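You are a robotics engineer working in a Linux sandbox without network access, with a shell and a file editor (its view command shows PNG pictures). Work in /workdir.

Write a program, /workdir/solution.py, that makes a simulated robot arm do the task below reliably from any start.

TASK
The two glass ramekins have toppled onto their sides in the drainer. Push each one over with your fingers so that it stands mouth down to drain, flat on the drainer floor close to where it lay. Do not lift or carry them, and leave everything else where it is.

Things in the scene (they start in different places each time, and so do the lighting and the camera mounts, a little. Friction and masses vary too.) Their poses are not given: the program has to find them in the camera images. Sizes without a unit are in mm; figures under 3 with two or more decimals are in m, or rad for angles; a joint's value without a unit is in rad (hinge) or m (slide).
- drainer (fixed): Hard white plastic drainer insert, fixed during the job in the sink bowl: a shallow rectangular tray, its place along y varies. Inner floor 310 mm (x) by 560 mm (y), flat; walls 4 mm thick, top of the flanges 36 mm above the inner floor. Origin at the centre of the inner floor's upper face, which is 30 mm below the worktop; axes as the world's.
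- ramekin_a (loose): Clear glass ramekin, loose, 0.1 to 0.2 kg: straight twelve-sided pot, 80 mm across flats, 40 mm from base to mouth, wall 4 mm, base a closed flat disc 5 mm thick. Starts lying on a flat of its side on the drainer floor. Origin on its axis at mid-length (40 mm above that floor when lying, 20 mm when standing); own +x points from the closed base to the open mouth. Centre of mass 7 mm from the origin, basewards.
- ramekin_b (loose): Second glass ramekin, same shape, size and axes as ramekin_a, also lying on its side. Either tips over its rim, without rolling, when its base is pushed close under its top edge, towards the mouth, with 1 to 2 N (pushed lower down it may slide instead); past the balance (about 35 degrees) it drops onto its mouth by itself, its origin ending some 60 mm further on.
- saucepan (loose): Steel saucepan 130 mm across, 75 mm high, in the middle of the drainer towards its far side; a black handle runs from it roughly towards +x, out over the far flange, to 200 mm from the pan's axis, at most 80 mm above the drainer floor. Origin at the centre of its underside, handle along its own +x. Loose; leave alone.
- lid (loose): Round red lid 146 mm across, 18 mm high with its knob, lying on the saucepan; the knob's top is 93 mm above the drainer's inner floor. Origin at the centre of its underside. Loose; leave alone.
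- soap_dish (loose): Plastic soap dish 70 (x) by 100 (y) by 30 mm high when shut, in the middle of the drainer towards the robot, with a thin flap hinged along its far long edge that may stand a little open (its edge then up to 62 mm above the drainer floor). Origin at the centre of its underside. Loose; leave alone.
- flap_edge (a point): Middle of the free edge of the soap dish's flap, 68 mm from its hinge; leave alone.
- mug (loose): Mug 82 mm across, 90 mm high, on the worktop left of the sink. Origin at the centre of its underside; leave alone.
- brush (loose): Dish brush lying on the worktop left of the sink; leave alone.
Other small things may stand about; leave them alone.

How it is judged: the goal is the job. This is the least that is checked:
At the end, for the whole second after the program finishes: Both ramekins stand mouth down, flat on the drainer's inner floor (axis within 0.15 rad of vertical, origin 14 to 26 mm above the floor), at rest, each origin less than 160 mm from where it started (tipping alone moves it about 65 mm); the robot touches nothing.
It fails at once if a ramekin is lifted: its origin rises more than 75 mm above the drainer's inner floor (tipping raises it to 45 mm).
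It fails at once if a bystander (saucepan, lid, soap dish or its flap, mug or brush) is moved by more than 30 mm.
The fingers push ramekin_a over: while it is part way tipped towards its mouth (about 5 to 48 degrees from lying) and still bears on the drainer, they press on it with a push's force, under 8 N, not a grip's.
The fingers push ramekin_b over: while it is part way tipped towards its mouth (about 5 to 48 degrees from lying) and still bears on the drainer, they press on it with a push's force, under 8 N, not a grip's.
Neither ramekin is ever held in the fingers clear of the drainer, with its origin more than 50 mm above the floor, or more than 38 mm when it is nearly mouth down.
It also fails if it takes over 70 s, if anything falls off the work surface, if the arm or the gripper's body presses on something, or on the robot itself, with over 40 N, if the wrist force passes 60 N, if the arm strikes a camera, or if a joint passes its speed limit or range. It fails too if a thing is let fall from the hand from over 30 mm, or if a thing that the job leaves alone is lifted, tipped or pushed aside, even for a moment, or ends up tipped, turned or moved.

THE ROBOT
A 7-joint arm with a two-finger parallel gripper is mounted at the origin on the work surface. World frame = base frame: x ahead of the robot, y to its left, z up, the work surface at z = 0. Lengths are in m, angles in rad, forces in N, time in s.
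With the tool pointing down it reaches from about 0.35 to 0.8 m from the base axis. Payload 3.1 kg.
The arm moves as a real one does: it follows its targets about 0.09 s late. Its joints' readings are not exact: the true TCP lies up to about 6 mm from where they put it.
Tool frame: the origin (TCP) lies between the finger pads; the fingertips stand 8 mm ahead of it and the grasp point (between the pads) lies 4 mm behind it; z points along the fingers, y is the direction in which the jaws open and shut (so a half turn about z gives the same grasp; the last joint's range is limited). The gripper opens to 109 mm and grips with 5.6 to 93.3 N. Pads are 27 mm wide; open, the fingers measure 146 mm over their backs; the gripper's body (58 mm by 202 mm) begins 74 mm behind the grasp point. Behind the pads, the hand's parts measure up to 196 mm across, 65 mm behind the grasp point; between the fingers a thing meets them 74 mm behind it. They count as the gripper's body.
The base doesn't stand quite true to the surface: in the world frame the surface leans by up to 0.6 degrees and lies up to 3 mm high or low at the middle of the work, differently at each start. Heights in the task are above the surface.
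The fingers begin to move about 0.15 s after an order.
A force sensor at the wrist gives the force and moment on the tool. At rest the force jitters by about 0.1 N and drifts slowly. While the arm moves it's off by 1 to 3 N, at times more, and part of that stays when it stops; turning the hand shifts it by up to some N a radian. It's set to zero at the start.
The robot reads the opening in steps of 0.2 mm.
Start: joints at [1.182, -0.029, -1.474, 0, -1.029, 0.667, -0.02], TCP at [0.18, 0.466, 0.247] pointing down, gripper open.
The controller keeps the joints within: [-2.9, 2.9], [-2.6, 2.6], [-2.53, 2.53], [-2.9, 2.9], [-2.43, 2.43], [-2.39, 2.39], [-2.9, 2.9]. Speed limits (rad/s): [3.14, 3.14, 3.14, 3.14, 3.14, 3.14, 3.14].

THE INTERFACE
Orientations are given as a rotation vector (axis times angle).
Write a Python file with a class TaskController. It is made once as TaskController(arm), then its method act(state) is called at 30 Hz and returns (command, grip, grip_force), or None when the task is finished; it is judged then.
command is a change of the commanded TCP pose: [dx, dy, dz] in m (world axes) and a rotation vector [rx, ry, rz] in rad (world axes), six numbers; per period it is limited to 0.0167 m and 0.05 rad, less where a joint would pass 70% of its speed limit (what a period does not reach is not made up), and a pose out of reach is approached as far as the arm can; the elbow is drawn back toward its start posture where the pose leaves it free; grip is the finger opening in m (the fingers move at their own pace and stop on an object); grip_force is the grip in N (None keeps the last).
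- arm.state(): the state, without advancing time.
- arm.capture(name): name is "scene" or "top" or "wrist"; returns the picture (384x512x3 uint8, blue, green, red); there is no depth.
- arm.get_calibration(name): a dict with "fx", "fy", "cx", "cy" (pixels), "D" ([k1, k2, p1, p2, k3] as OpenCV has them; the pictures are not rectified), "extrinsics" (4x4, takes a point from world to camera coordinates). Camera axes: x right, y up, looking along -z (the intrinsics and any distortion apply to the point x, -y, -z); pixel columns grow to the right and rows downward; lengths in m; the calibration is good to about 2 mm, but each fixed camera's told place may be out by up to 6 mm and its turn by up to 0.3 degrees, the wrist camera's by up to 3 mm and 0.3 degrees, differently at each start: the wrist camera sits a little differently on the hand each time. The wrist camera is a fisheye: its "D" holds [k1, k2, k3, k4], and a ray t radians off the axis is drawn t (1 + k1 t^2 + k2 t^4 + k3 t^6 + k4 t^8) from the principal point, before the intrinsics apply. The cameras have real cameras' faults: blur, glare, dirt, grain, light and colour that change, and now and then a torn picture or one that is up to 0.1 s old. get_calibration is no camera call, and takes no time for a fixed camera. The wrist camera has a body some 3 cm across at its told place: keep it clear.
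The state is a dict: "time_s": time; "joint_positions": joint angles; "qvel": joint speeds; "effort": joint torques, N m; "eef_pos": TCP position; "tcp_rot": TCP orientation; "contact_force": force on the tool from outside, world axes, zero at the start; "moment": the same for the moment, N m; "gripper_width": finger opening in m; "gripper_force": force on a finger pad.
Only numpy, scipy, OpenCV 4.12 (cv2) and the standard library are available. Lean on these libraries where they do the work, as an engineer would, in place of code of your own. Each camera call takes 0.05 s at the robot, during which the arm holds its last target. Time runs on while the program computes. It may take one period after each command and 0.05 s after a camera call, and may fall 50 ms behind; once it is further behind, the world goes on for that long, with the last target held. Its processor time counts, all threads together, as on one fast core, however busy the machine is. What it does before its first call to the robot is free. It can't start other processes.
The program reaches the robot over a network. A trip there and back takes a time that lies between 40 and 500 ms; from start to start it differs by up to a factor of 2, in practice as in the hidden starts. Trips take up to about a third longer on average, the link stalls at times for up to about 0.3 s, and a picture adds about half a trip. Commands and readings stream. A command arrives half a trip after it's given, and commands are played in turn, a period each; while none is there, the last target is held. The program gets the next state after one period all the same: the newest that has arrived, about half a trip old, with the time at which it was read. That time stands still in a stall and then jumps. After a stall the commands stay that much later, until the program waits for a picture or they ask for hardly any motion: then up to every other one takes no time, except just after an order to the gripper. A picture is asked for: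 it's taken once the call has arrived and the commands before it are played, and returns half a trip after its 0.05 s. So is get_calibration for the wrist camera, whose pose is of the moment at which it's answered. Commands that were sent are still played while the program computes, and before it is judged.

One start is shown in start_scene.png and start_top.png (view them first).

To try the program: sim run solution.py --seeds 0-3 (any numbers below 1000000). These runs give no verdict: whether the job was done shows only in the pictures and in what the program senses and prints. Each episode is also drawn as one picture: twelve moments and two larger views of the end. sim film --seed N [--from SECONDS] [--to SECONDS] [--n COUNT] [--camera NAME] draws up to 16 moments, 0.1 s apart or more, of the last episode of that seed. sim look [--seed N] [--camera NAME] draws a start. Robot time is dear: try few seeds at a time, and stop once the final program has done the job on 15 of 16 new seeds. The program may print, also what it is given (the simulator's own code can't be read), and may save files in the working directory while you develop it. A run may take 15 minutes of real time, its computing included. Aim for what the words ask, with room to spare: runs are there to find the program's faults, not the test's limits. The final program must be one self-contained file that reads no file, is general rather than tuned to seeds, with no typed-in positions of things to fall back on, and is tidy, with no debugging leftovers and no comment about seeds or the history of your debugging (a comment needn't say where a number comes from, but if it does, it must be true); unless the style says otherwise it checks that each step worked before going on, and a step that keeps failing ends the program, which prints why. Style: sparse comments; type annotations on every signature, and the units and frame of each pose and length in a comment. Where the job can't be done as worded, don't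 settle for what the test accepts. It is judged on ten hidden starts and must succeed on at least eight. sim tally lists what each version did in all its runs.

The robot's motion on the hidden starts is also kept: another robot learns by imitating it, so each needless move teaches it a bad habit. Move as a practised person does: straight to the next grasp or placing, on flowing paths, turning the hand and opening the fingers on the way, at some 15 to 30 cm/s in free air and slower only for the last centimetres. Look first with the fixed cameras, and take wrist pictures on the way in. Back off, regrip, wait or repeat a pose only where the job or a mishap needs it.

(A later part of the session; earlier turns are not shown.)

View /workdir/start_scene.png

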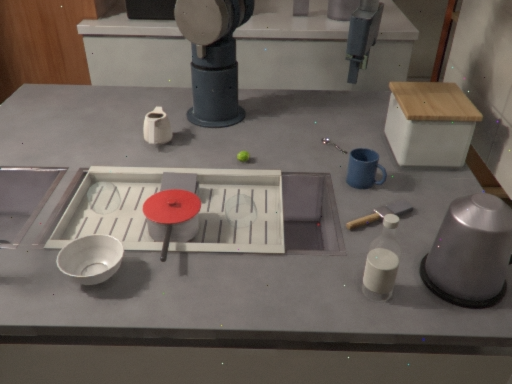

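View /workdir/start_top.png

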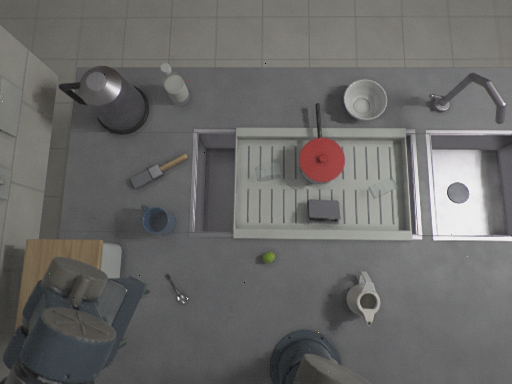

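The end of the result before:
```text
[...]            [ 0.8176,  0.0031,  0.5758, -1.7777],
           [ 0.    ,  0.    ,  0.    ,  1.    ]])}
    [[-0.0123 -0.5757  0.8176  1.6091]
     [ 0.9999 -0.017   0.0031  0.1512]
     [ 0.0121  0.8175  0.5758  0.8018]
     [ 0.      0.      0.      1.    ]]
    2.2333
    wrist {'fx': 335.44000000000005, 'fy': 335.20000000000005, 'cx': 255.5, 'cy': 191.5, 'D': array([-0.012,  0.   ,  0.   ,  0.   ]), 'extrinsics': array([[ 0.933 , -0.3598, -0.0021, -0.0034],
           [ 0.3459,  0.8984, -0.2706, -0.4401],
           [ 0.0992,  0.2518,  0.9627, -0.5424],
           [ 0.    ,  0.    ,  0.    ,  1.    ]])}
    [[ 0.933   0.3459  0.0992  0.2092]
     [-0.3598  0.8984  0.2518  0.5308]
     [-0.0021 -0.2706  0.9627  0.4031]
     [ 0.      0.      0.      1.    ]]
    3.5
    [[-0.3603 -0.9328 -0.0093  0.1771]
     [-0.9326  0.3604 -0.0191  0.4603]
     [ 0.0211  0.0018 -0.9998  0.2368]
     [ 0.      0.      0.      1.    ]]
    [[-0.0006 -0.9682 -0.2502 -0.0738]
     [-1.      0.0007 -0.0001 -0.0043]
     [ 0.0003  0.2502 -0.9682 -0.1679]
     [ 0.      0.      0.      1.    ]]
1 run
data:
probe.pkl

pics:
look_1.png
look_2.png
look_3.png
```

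```bash
cd /workdir; cat > cam.py <<'E'
import numpy as np, cv2, pickle
def proj(k,P,fish=False):
    E=np.array(k['extrinsics']);q=P@E[:3,:3].T+E[:3,3];x,y,z=q[...,0],-q[...,1],-q[...,2]
    D=k['D']
    if len(D)==4:
        r=np.hypot(x,y)+1e-12;t=np.arctan2(r,z);s=t*(1+D[0]*t**2+D[1]*t**4)/r;u,v=x*s,y*s
    else:
        u,v=x/z,y/z;r2=u*u+v*v;s=1+D[0]*r2+D[1]*r2*r2;u,v=u*s,v*s
    return np.stack([k['fx']*u+k['cx'],k['fy']*v+k['cy']],-1)
def rect(k,im,z,x0=.3,x1=.75,y0=-.45,y1=.4,res=.001):
    X,Y=np.meshgrid(np.arange(x1,x0,-res),np.arange(y1,y0,-res),indexing='ij')
    p=proj(k,np.stack([X,Y,0*X+z],-1)).astype(np.float32)
    return cv2.remap(im,p[...,0],p[...,1],cv2.INTER_CUBIC)
E
python3 -c "
from cam import *
d=pickle.load(open('data/probe.pkl','rb'))
o=[]
for c in ('top','scene'):
    k,ims=d[c];m=np.mean(ims,0).astype(np.uint8);o.append(rect(k,m,-.03))
    print([np.std((ims[0].astype(float)-i)[170:220,240:300]) for i in ims],[i.mean() for i in ims])
cv2.imwrite('z.png',cv2.resize(np.vstack(o),None,fx=1.5,fy=1.5))
"
```

View /workdir/z.png

```text
[np.float64(0.0), np.float64(3.5424216293377615), np.float64(4.902924014186727), np.float64(7.7346484801257205)] [np.float64(99.97601826985677), np.float64(112.81358337402344), np.float64(118.19381883409288), np.float64(129.20128546820746)]
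[np.float64(0.0), np.float64(6.066471755110672), np.float64(11.367232039811345), np.float64(9.773403241122319)] [np.float64(96.46133592393663), np.float64(94.35277811686198), np.float64(92.43313090006511), np.float64(95.18160671657986)]
```

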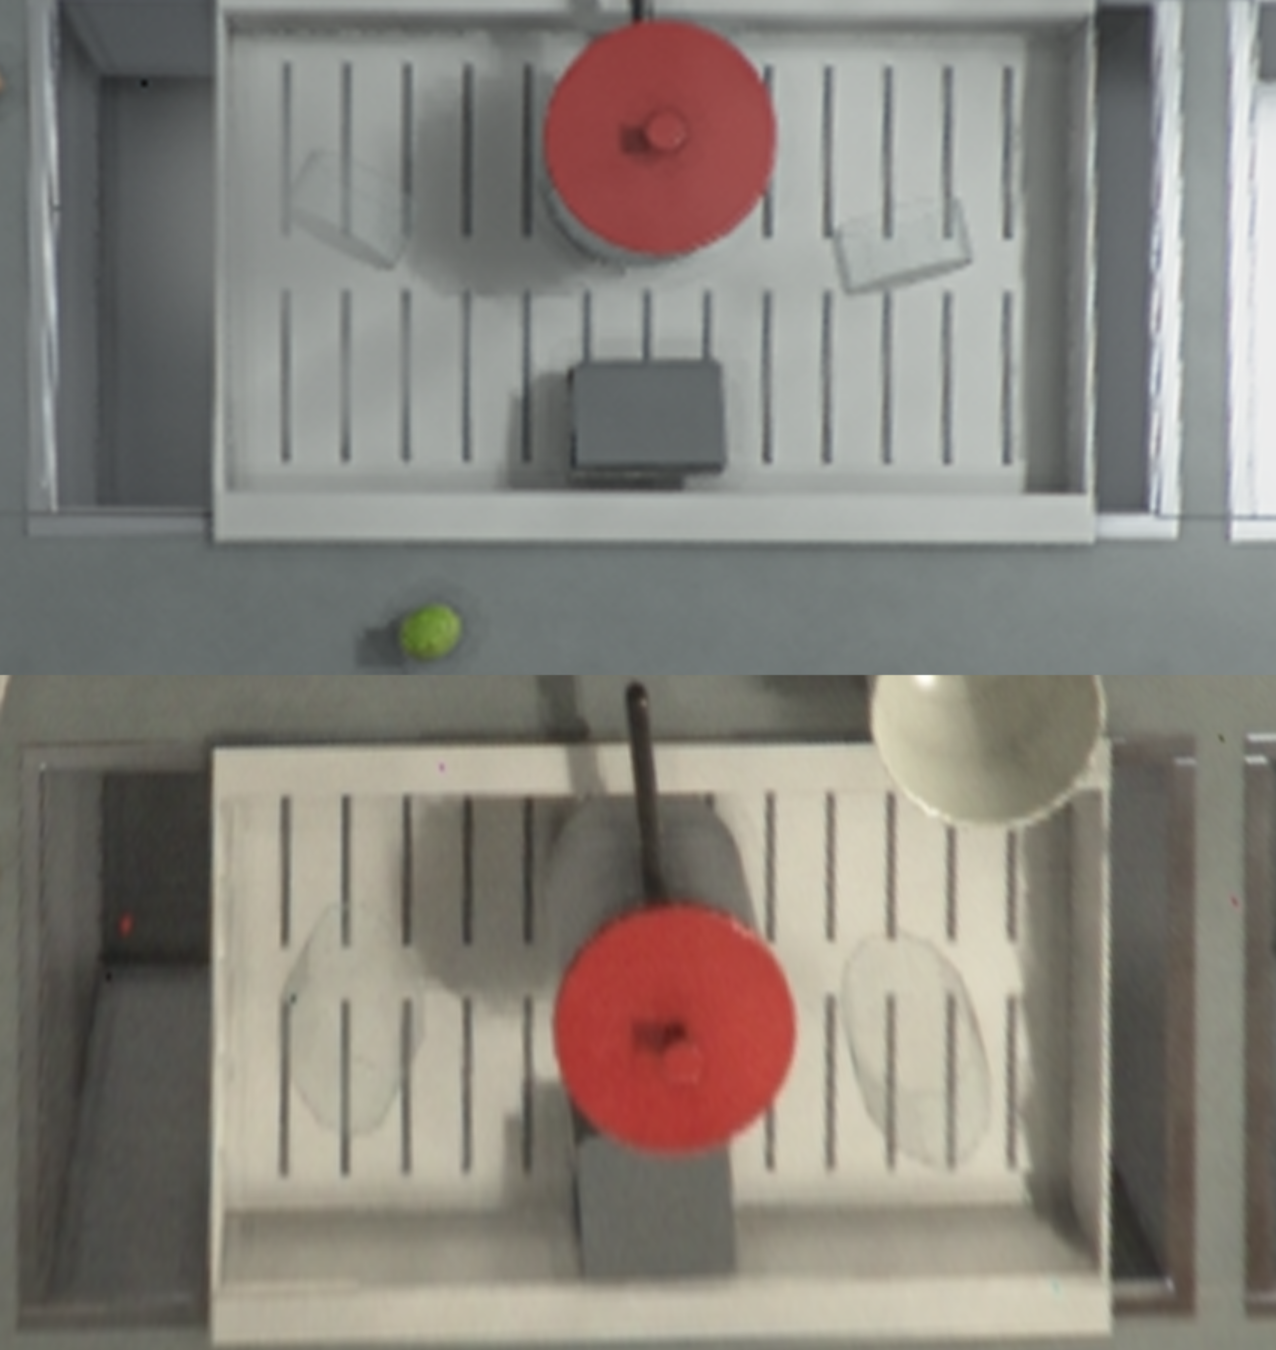

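```bash
cd /workdir; cat > collect.py <<'E'
import numpy as np, pickle, cv2, time, os
from scipy.spatial.transform import Rotation as R
def ori(yaw,tilt=0):
    c,s=np.cos(yaw),np.sin(yaw)
    return R.from_matrix(np.array([[-c,-s,0],[-s,c,0],[0,0,-1.]]))*R.from_rotvec([0,tilt,0])
class TaskController:
    def __init__(s,arm):
        s.arm=arm;s.g=None
    def act(s,st):
        s.st=st
        if s.g is None: s.g=s.run()
        return next(s.g,None)
    def go(s,p,r):
        p=np.array(p);d=p-s.p;w=(r*s.r.inv()).as_rotvec()
        n=int(max(np.linalg.norm(d)/.25,np.linalg.norm(w)/.8,.4)*1.5*30)
        u=np.linspace(0,1,n+1);u=np.diff(3*u*u-2*u**3)
        for k in u: yield np.r_[d*k,w*k],0.,20.
        for k in range(12): yield np.zeros(6),0.,20.
        s.p,s.r=p,r
    def run(s):
        a=s.arm;d={}
        s.p=s.st['eef_pos'].copy();s.r=R.from_rotvec(s.st['tcp_rot'])
        for c in ('top','scene'):
            d[c]=(a.get_calibration(c),[a.capture(c) for _ in range(3)])
        k,ims=d['top'];im=ims[-1].astype(int)
        m=((im[...,2]-im[...,1]>30)&(im[...,2]-im[...,0]>30)&(abs(im[...,0]-im[...,1])<20)).astype(np.uint8);m[:,:230]=0
        n,l,stt,cen=cv2.connectedComponentsWithStats(m);u,v=cen[1+np.argmax(stt[1:,4])]
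        T=np.linalg.inv(k['extrinsics']);ray=T[:3,:3]@[(u-k['cx'])/k['fx'],-(v-k['cy'])/k['fy'],-1]
        lid=T[:3,3]+ray*(.05-T[2,3])/ray[2];print(lid)
        d['w']=[]
        L=[(.47,.28,.17,np.pi/3,0),(.46,.195,.13,0,0),(.53,.195,.11,0,0),(.60,.195,.13,0,.35),(.53,.0,.16,0,0),(.60,-.195,.13,0,.35),(.53,-.195,.11,0,0),(.46,-.195,.13,0,0)]
        for x,y,z,yaw,t in L:
            yield from s.go([x,lid[1]+y,z],ori(yaw,t))
            im=a.capture('wrist');k=a.get_calibration('wrist')
            d['w'].append((k,im,dict(a.state())));print(s.p,a.state()['eef_pos'],a.state()['contact_force'])
        d['end']=[a.capture(c) for c in ('top','scene')]
        pickle.dump(d,open(f'data/c_{time.time():.3f}_{lid[1]:.3f}.pkl','wb'))
E
sim run collect.py --seeds 0-1; ls data pics
```

```text
seed 0: ran (19.52 s)
  peaks (forces smoothed over 0.04 s; joint_speed as a share of its limit): {'wrist_N': 6.92, 'joint_speed': 0.55}
  printed:
    [ 0.63641085 -0.02866034  0.05      ]
    [0.47       0.25133966 0.17      ] [0.47297959 0.25759185 0.17977404] [ 0.51629444 -0.34270765 -0.21820873]
    [0.46       0.16633966 0.13      ] [0.46331921 0.17247184 0.13992896] [ 4.31188574 -4.18447163 -0.23748673]
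    [0.53       0.16633966 0.11      ] [0.53333622 0.17218354 0.12020825] [ 4.23072163 -4.59806617 -0.27872048]
    [0.6        0.16633966 0.13      ] [0.60334875 0.17275305 0.14071706] [ 4.35154922 -4.53141935 -1.57805795]
    [ 0.53       -0.02866034  0.16      ] [ 0.53309776 -0.02258922  0.1694513 ] [ 4.28378192 -4.28534803 -0.09826207]
    [ 0.6        -0.22366034  0.13      ] [ 0.60317819 -0.21767604  0.14000093] [ 3.54276428 -4.72071759 -2.03291671]
    [ 0.53       -0.22366034  0.11      ] [ 0.53315934 -0.21733107  0.11899524] [ 4.49229973 -4.14868585 -0.23425744]
    [ 0.46       -0.22366034  0.13      ] [ 0.46285511 -0.21746251  0.13914638] [ 4.19491918 -4.57399179 -0.25497152]
seed 1: ran (19.67 s)
  peaks (forces smoothed over 0.04 s; joint_speed as a share of its limit): {'wrist_N': 2.74, 'joint_speed': 0.58}
  printed:
    [0.63764925 0.06836385 0.05      ]
    [0.47       0.34836385 0.17      ] [0.47291588 0.35468281 0.17963529] [-0.69449686 -0.32475367 -0.66046733]
    [0.46       0.26336385 0.13      ] [0.46346303 0.26967108 0.14014068] [-4.47158589 -0.12991759 -0.10307391]
    [0.53       0.26336385 0.11      ] [0.53329321 0.26945145 0.12015162] [-4.38618712 -0.17392325 -0.37293319]
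    [0.6        0.26336385 0.13      ] [0.60325201 0.2695919  0.14034893] [-3.07473085 -0.38163803  0.20854986]
    [0.53       0.06836385 0.16      ] [0.5332006  0.07482083 0.16945745] [-4.28140708 -0.37242036 -0.08177473]
    [ 0.6        -0.12663615  0.13      ] [ 0.60331103 -0.12039943  0.1399702 ] [-3.27211274 -0.46325543  0.19711982]
    [ 0.53       -0.12663615  0.11      ] [ 0.5333106  -0.12043849  0.11926782] [-4.73214975 -0.15700377 -0.24782083]
    [ 0.46       -0.12663615  0.13      ] [ 0.46290621 -0.12047157  0.13908945] [-4.45965353 -0.31480314 -0.33037665]
seed 0 drawn, picture: /workdir/pics/film_3_0.png
seed 1 drawn, picture: /workdir/pics/film_3_1.png
2 run
data:
c_1799216988.228_-0.029.pkl
c_1799216989.211_0.068.pkl
probe.pkl

pics:
film_3_0.png
film_3_1.png
look_1.png
look_2.png
look_3.png
```

```bash
cd /workdir; python3 -c "
from cam import *
import glob
from scipy.spatial.transform import Rotation as R
np.set_printoptions(precision=4,suppress=True)
for i,f in enumerate(sorted(glob.glob('data/c_*'))):
    d=pickle.load(open(f,'rb'))
    for k,im,st in d['w']:
        H=np.eye(4);H[:3,:3]=R.from_rotvec(st['tcp_rot']).as_matrix();H[:3,3]=st['eef_pos']
        M=np.linalg.inv(H)@np.linalg.inv(k['extrinsics']);print(M[:3,3],R.from_matrix(M[:3,:3]).as_rotvec(),H[:3,2],st['joint_positions'],st['gripper_width'])
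    w=[x[1] for x in d['w']]+[d['end'][1]]
    cv2.imwrite(f'z{i}.png',np.vstack([np.hstack(w[j:j+3]) for j in (0,3,6)]))
"
```

View /workdir/z0.png

View /workdir/z1.png

View /workdir/pics/film_3_0.png

```text
[-0.0739 -0.0043 -0.1682] [ 2.0864 -2.0876 -0.2645] [ 0.0118  0.0175 -0.9998] [ 0.4711  0.0872 -1.5012  0.0103 -0.9421  0.5926 -0.5765] 0.00045
[-0.0739 -0.0043 -0.1682] [ 2.0864 -2.0876 -0.2645] [ 0.0215 -0.0016 -0.9998] [ 0.3446 -0.0164 -1.6834 -0.0089 -0.9678  0.487   0.3457] 0.00045
[-0.0739 -0.0043 -0.1682] [ 2.0865 -2.0876 -0.2645] [ 0.0218 -0.0018 -0.9998] [ 0.3012  0.1934 -1.5156 -0.0083 -0.8724  0.5399  0.3029] 0.00045
[-0.0739 -0.0043 -0.1683] [ 2.0864 -2.0878 -0.2643] [-0.3214 -0.0014 -0.9469] [ 0.2139  0.8001 -0.7623  0.0706 -0.748   1.151   0.2252] 0.00045
[-0.0739 -0.0043 -0.1682] [ 2.0864 -2.0877 -0.2645] [ 0.0205 -0.0019 -0.9998] [-0.0605  0.0749 -1.5357 -0.0007 -0.9354  0.575  -0.0605] 0.00045
[-0.0739 -0.0043 -0.1682] [ 2.0864 -2.0876 -0.2645] [-0.3225 -0.0018 -0.9466] [-0.2942  0.8409 -0.7159 -0.1007 -0.7125  1.1854 -0.3116] 0.00045
[-0.0739 -0.0043 -0.1682] [ 2.0864 -2.0877 -0.2645] [ 0.0198 -0.0013 -0.9998] [-0.4099  0.2368 -1.4733  0.0068 -0.8419  0.5709 -0.4112] 0.00045
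[-0.0739 -0.0043 -0.1682] [ 2.0864 -2.0876 -0.2645] [ 0.0202 -0.001  -0.9998] [-0.4663  0.033  -1.6391  0.0082 -0.9379  0.513  -0.4668] 0.00045
[-0.0739 -0.0043 -0.1682] [ 2.0865 -2.0876 -0.2645] [ 0.0116  0.0175 -0.9998] [ 0.6207  0.2408 -1.3435  0.0075 -0.8777  0.6598 -0.4269] 0.00045
[-0.0739 -0.0043 -0.1682] [ 2.0864 -2.0877 -0.2645] [ 0.0221 -0.0013 -0.9998] [ 0.5189  0.1088 -1.5612 -0.0122 -0.9185  0.5346  0.5206] 0.00045
[-0.0739 -0.0043 -0.1682] [ 2.0864 -2.0876 -0.2645] [ 0.0217 -0.0018 -0.9998] [ 0.4598  0.3034 -1.3957 -0.0113 -0.8331  0.5908  0.4616] 0.00045
[-0.0739 -0.0043 -0.1682] [ 2.0864 -2.0877 -0.2645] [-0.3219 -0.0017 -0.9468] [ 0.3337  0.9051 -0.6273  0.1107 -0.6808  1.2378  0.355 ] 0.00045
[-0.0739 -0.0043 -0.1682] [ 2.0864 -2.0877 -0.2645] [ 0.0208 -0.0018 -0.9998] [ 0.1246  0.0879 -1.5238 -0.0044 -0.9245  0.585   0.1247] 0.00045
[-0.0739 -0.0043 -0.1682] [ 2.0864 -2.0876 -0.2645] [-0.3223 -0.0017 -0.9466] [-0.1709  0.7637 -0.814  -0.0595 -0.7606  1.1262 -0.1803] 0.00045
[-0.0739 -0.0043 -0.1682] [ 2.0864 -2.0876 -0.2645] [ 0.0203 -0.0017 -0.9998] [-0.2432  0.1518 -1.5623  0.0033 -0.8785  0.5289 -0.2437] 0.00045
[-0.0739 -0.0043 -0.1682] [ 2.0864 -2.0877 -0.2645] [ 0.0202 -0.0013 -0.9998] [-0.2798 -0.0664 -1.7318  0.0043 -0.9819  0.4745 -0.2796] 0.00045
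```

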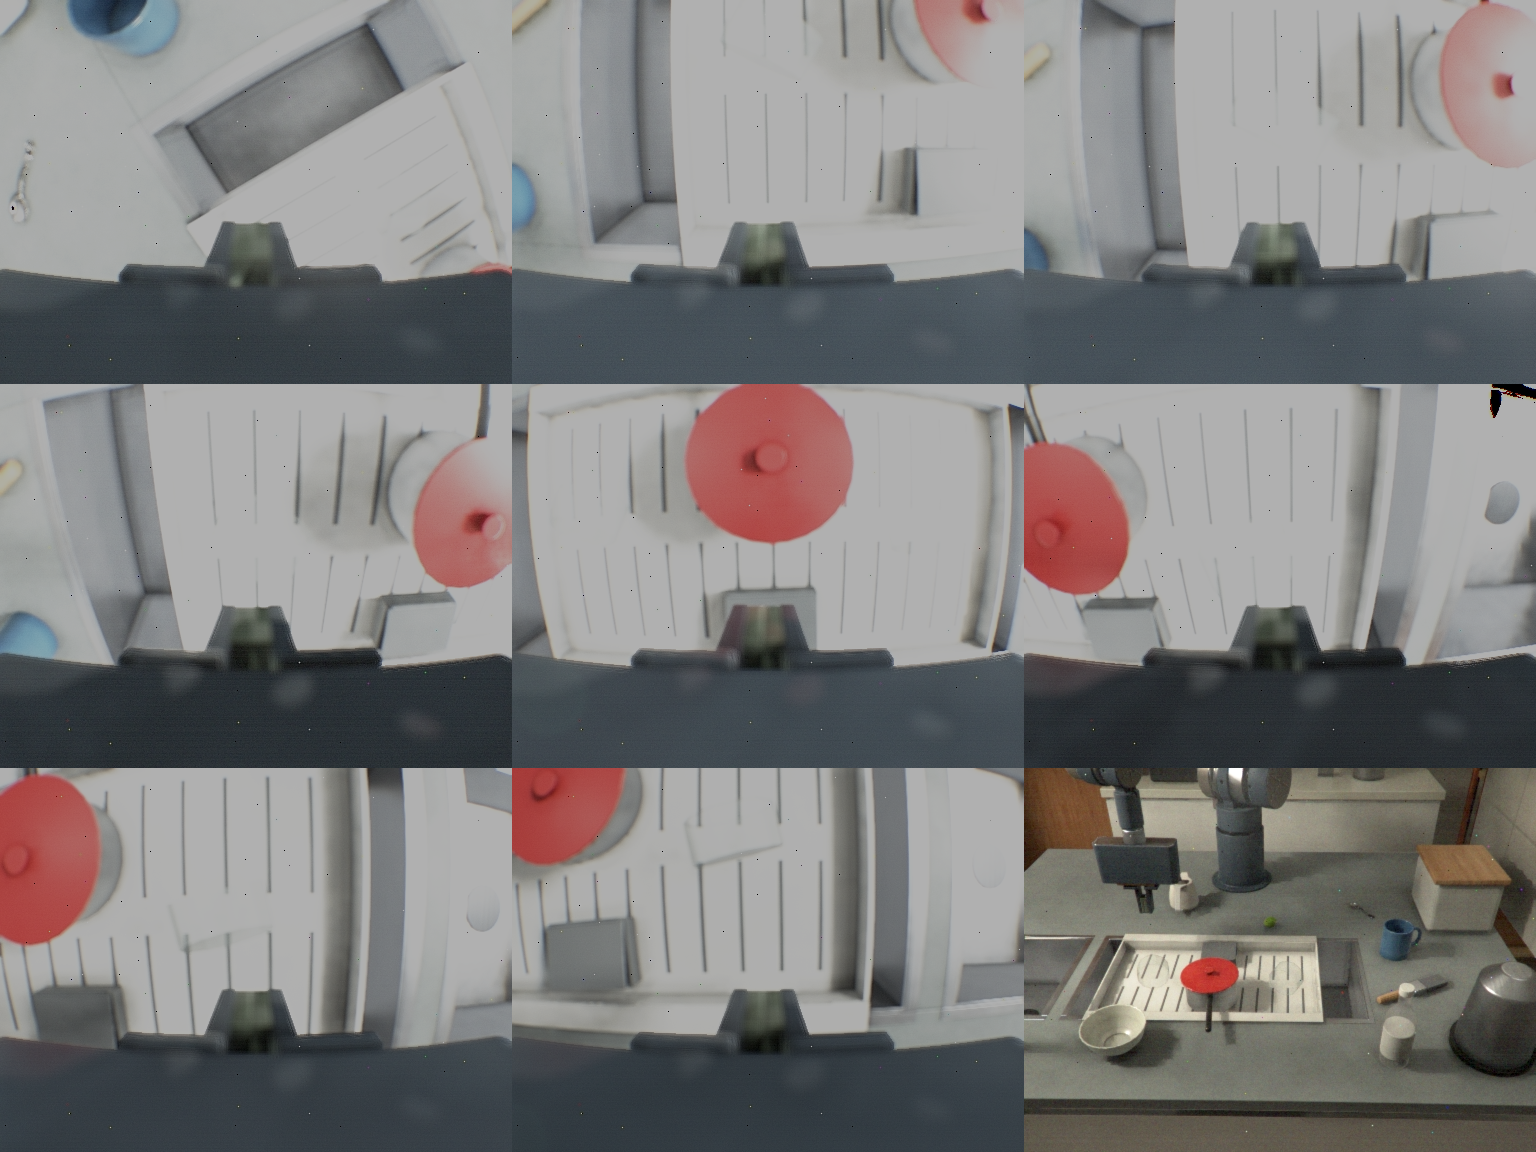

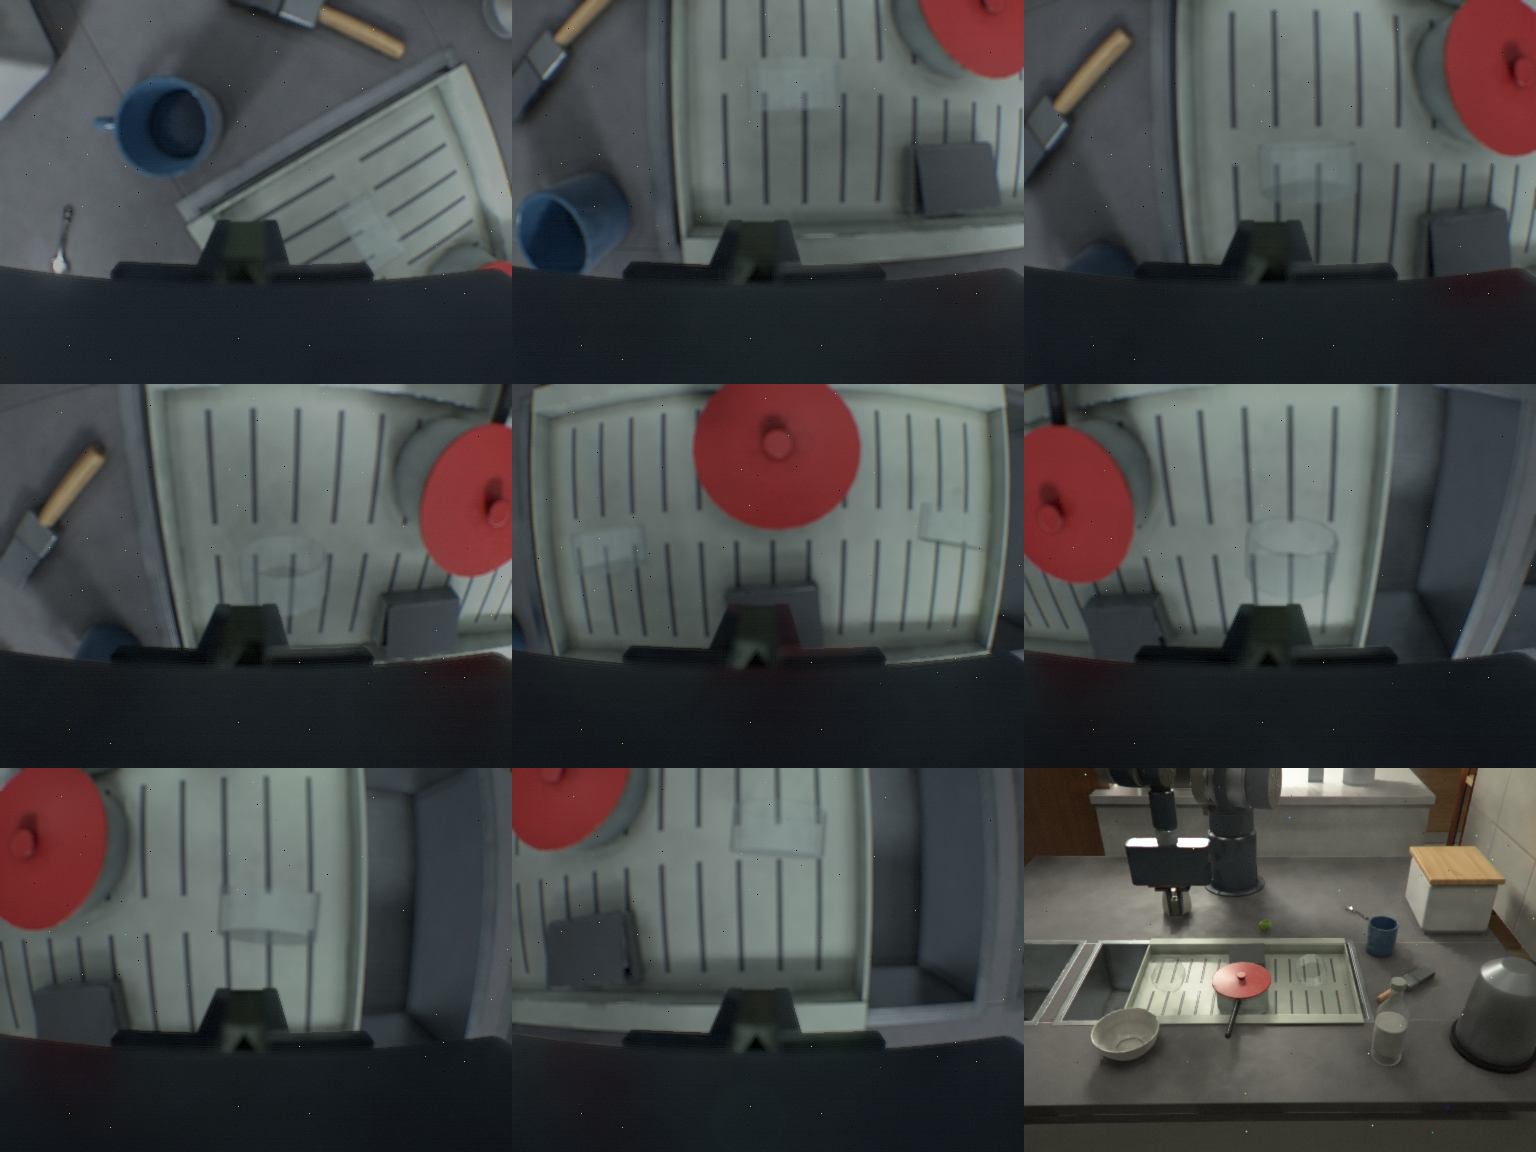

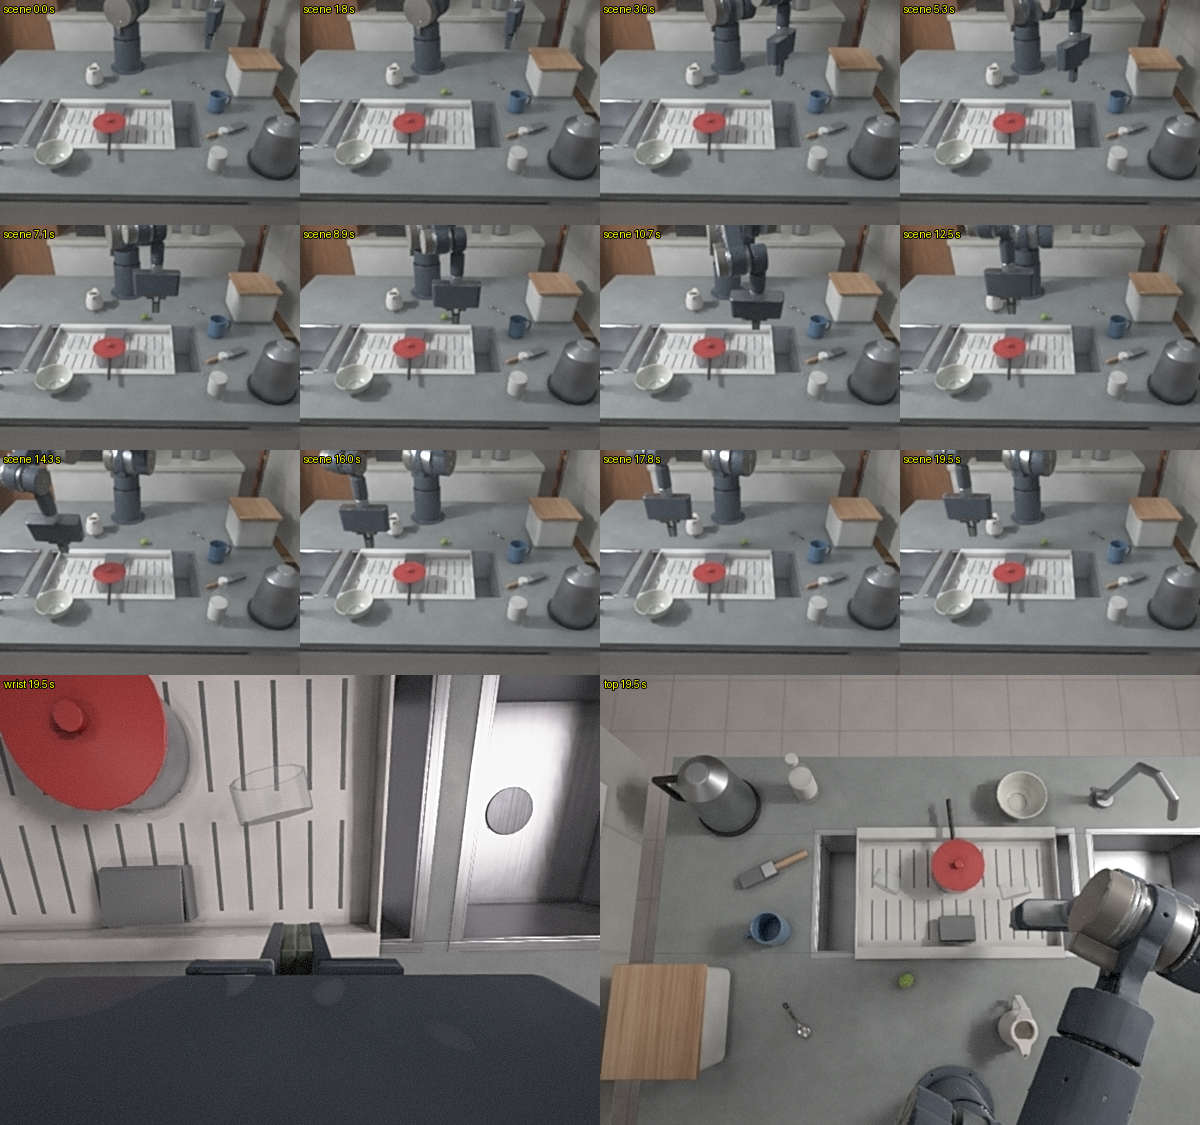

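```bash
cd /workdir; python3 -c "
from cam import *
import glob
d=pickle.load(open(sorted(glob.glob('data/c_*'))[1],'rb'))
def enh(im,s):
    L=np.log(im.astype(np.float32)+1);g=L.mean(2);c=(L[...,0]+L[...,1])/2-L[...,2]
    g=cv2.GaussianBlur(g,(0,0),.6);c=cv2.GaussianBlur(c,(0,0),1)
    o=np.vstack([128+(g-np.median(g))*700,128+(c-np.median(c))*2000]).clip(0,255).astype(np.uint8)
    return cv2.resize(o,(380,760),interpolation=cv2.INTER_CUBIC)
def cr(im,u,v,r):return im[v-r:v+r,u-r:u+r]
w=[x[1] for x in d['w']]
r1=[enh(cr(w[i],u,v,65),3) for i,u,v in [(2,283,170),(3,283,185),(5,268,170),(6,245,145)]]
t=np.mean(d['top'][1],0);s=np.mean(d['scene'][1],0)
r2=[enh(cr(t,225,191,22),1),enh(cr(t,338,183,22),1),enh(cr(s,287,201,28),1),enh(cr(s,144,208,28),1)]
cv2.imwrite('z.png',np.vstack([np.hstack(r1),np.hstack(r2)]))
"
```

View /workdir/z.png

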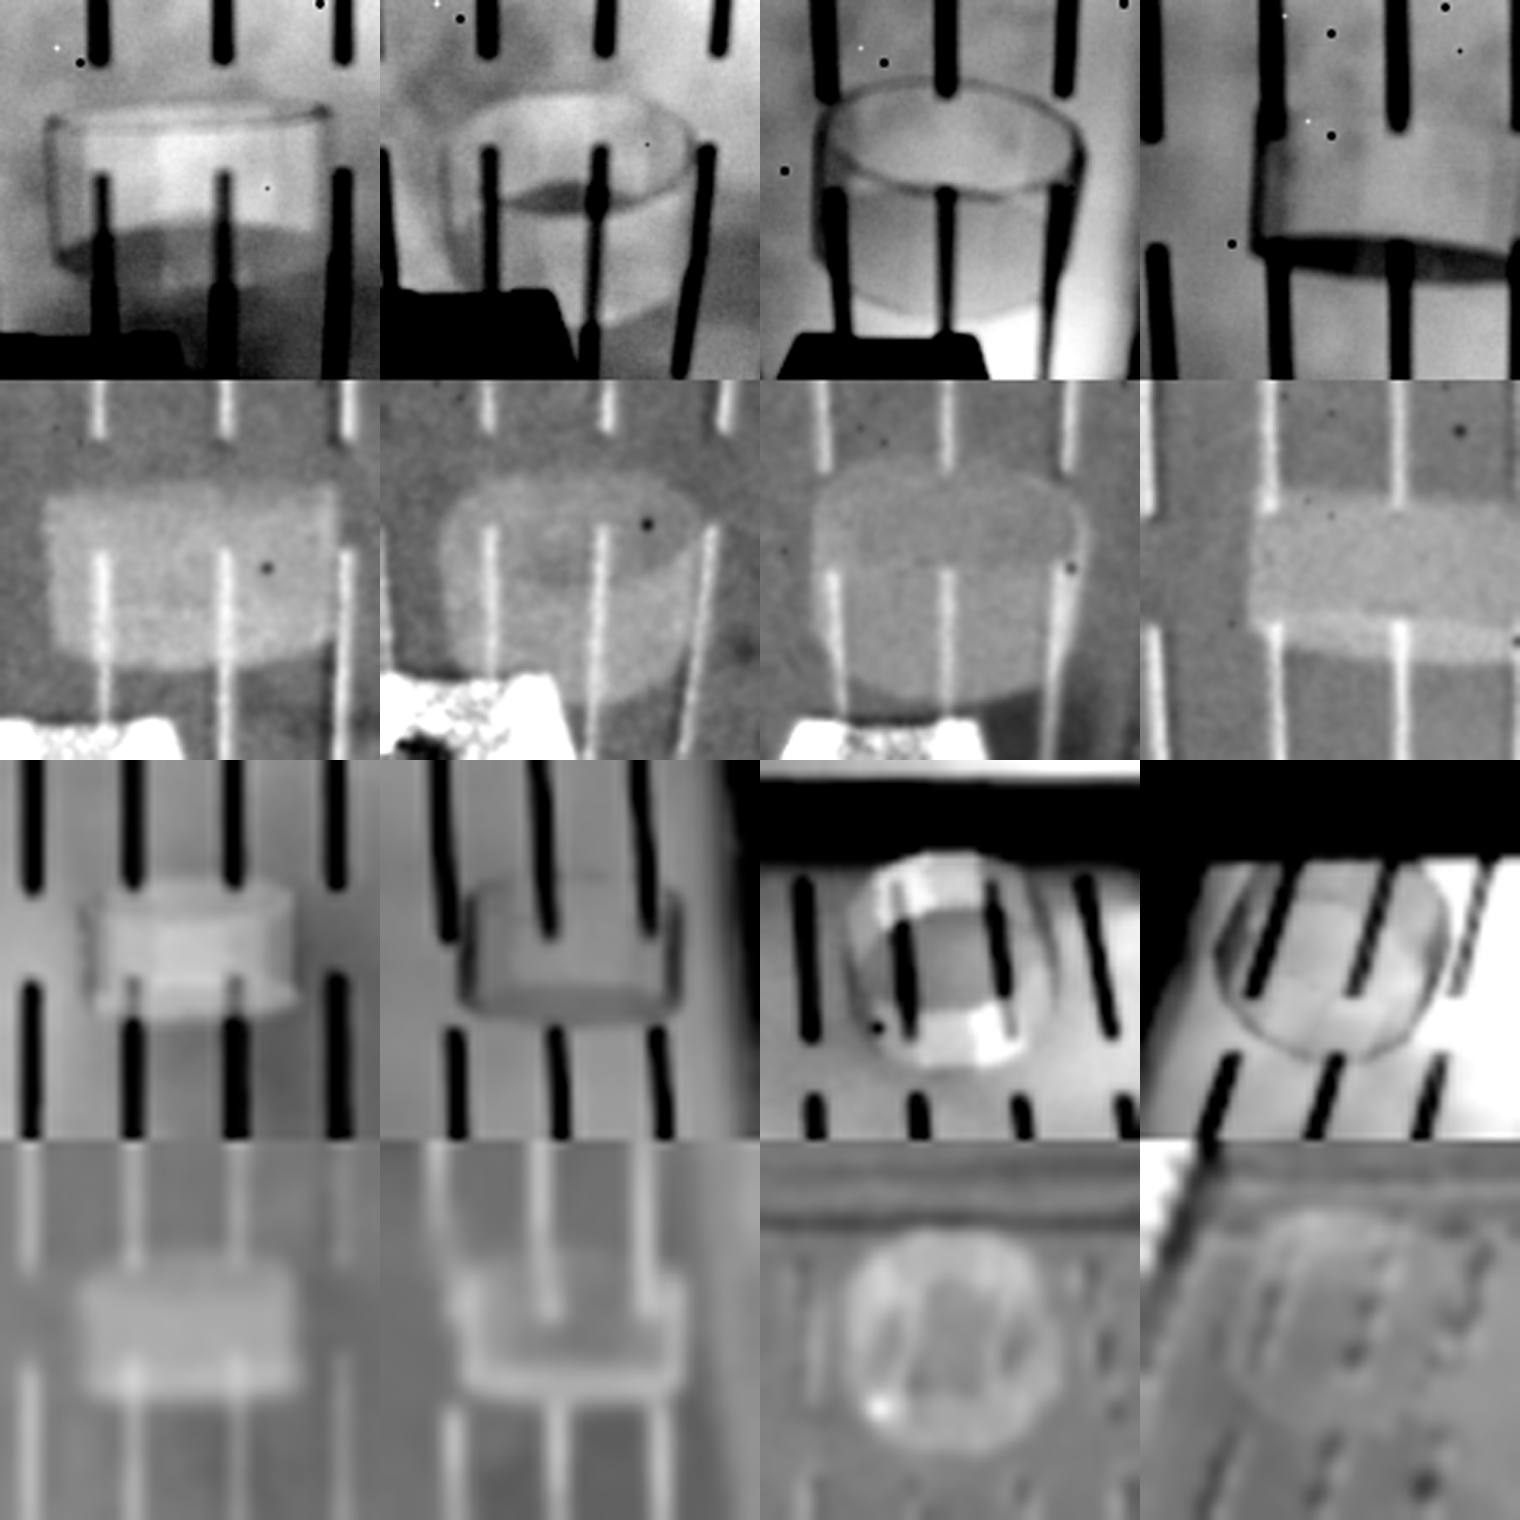

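```bash
cd /workdir; for s in $(seq 12 47); do for c in top scene; do p=$(sim look --seed $s --camera $c | awk '{print $2}'); mv $p looks/${c}_$s.png; done; done; python3 -c "
from cam import *
import glob
np.set_printoptions(precision=4,suppress=True)
for f in sorted(glob.glob('data/c_*')):
    d=pickle.load(open(f,'rb'))
    for k in (d['top'][0],d['scene'][0],d['w'][0][0]): print({a:b for a,b in k.items() if a!='extrinsics'},np.linalg.inv(k['extrinsics'])[:3,3])
    for j in (2,4,6):
        k,im,st=d['w'][j]
        r=rect(k,im,-.03,res=.0005).mean(2).astype(np.float32)
        b=cv2.morphologyEx(r,cv2.MORPH_BLACKHAT,np.ones((1,25)))/ (r+10)
        from scipy.signal import find_peaks
        p=b[130:280].mean(0);pk=find_peaks(p,prominence=p.max()*.15,distance=40)[0];print(.4-pk*.0005)
        for q in pk[:12]:
            pr=b[:,q-3:q+4].mean(1);t=pr>.5*np.median(pr[130:280]);e=np.nonzero(np.diff(t.astype(int)))[0]
            if len(e)<7:print('   ',round(.4-q*.0005,4),.75-e*.0005, (p[q-10:q+10].sum()/p[q])*.5)
"
```

```text
{'fx': 366.2026666666667, 'fy': 366.2026666666667, 'cx': 255.5, 'cy': 191.5, 'D': array([-0.,  0.,  0.,  0.,  0.])} [0.3339 0.1273 1.1685]
{'fx': 489.92, 'fy': 489.92, 'cx': 255.5, 'cy': 189.47333333333333, 'D': array([0.0297, 0.    , 0.    , 0.    , 0.    ])} [1.6091 0.1512 0.8018]
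{'fx': 335.44000000000005, 'fy': 335.20000000000005, 'cx': 255.5, 'cy': 191.5, 'D': array([-0.012,  0.   ,  0.   ,  0.   ])} [0.5116 0.3164 0.3495]
[0.344  0.305  0.1715 0.13   0.0895 0.049 ]
    0.13 [0.67 0.61] 3.247044
    0.0895 [0.694  0.5945 0.4465 0.446 ] 4.124712
    0.049 [0.709 0.595] 4.241006
[ 0.2575  0.1765  0.131   0.091  -0.012  -0.317 ]
    0.131 [0.664  0.5915 0.587  0.586  0.4145 0.4135] 3.9215095
    0.091 [0.7165 0.7155 0.694  0.5915] 4.4450064
[-0.046  -0.1115 -0.1525 -0.193  -0.234  -0.2745 -0.313 ]
    -0.1115 [0.7055 0.5915 0.553  0.5395 0.4465 0.446 ] 3.2437816
    -0.313 [0.722 0.448] 4.8163023
{'fx': 366.2026666666667, 'fy': 366.2026666666667, 'cx': 255.5, 'cy': 191.5, 'D': array([-0.,  0.,  0.,  0.,  0.])} [0.326  0.145  1.1885]
{'fx': 489.92, 'fy': 489.92, 'cx': 255.5, 'cy': 189.47333333333333, 'D': array([0.0297, 0.    , 0.    , 0.    , 0.    ])} [1.618  0.1347 0.7518]
{'fx': 335.44000000000005, 'fy': 335.20000000000005, 'cx': 255.5, 'cy': 191.5, 'D': array([-0.012,  0.   ,  0.   ,  0.   ])} [0.5116 0.4135 0.3494]
[0.3685 0.3095 0.2695 0.229  0.189  0.1485 0.1275 0.0015]
    0.3095 [0.7055 0.5915 0.5575 0.5565 0.5545 0.5015] 4.994975
    0.2695 [0.7065 0.5925 0.5175 0.499 ] 4.6389728
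    0.229 [0.7075 0.593  0.5175 0.473  0.4725 0.469 ] 4.8412194
[ 0.386   0.355   0.3085  0.268   0.228   0.1875 -0.0545 -0.095  -0.135
 -0.1755 -0.22  ]
    0.386 [0.736  0.504  0.5035 0.496  0.495  0.493 ] 4.547528
    0.1875 [0.7055 0.592  0.5535 0.4975] 5.118959
    -0.135 [0.7115 0.5985 0.557  0.4875] 5.292162
[ 0.121  -0.0145 -0.055  -0.0955 -0.136  -0.1765 -0.2185 -0.2865]
    -0.136 [0.708  0.595  0.5445 0.4975] 4.9685965
```

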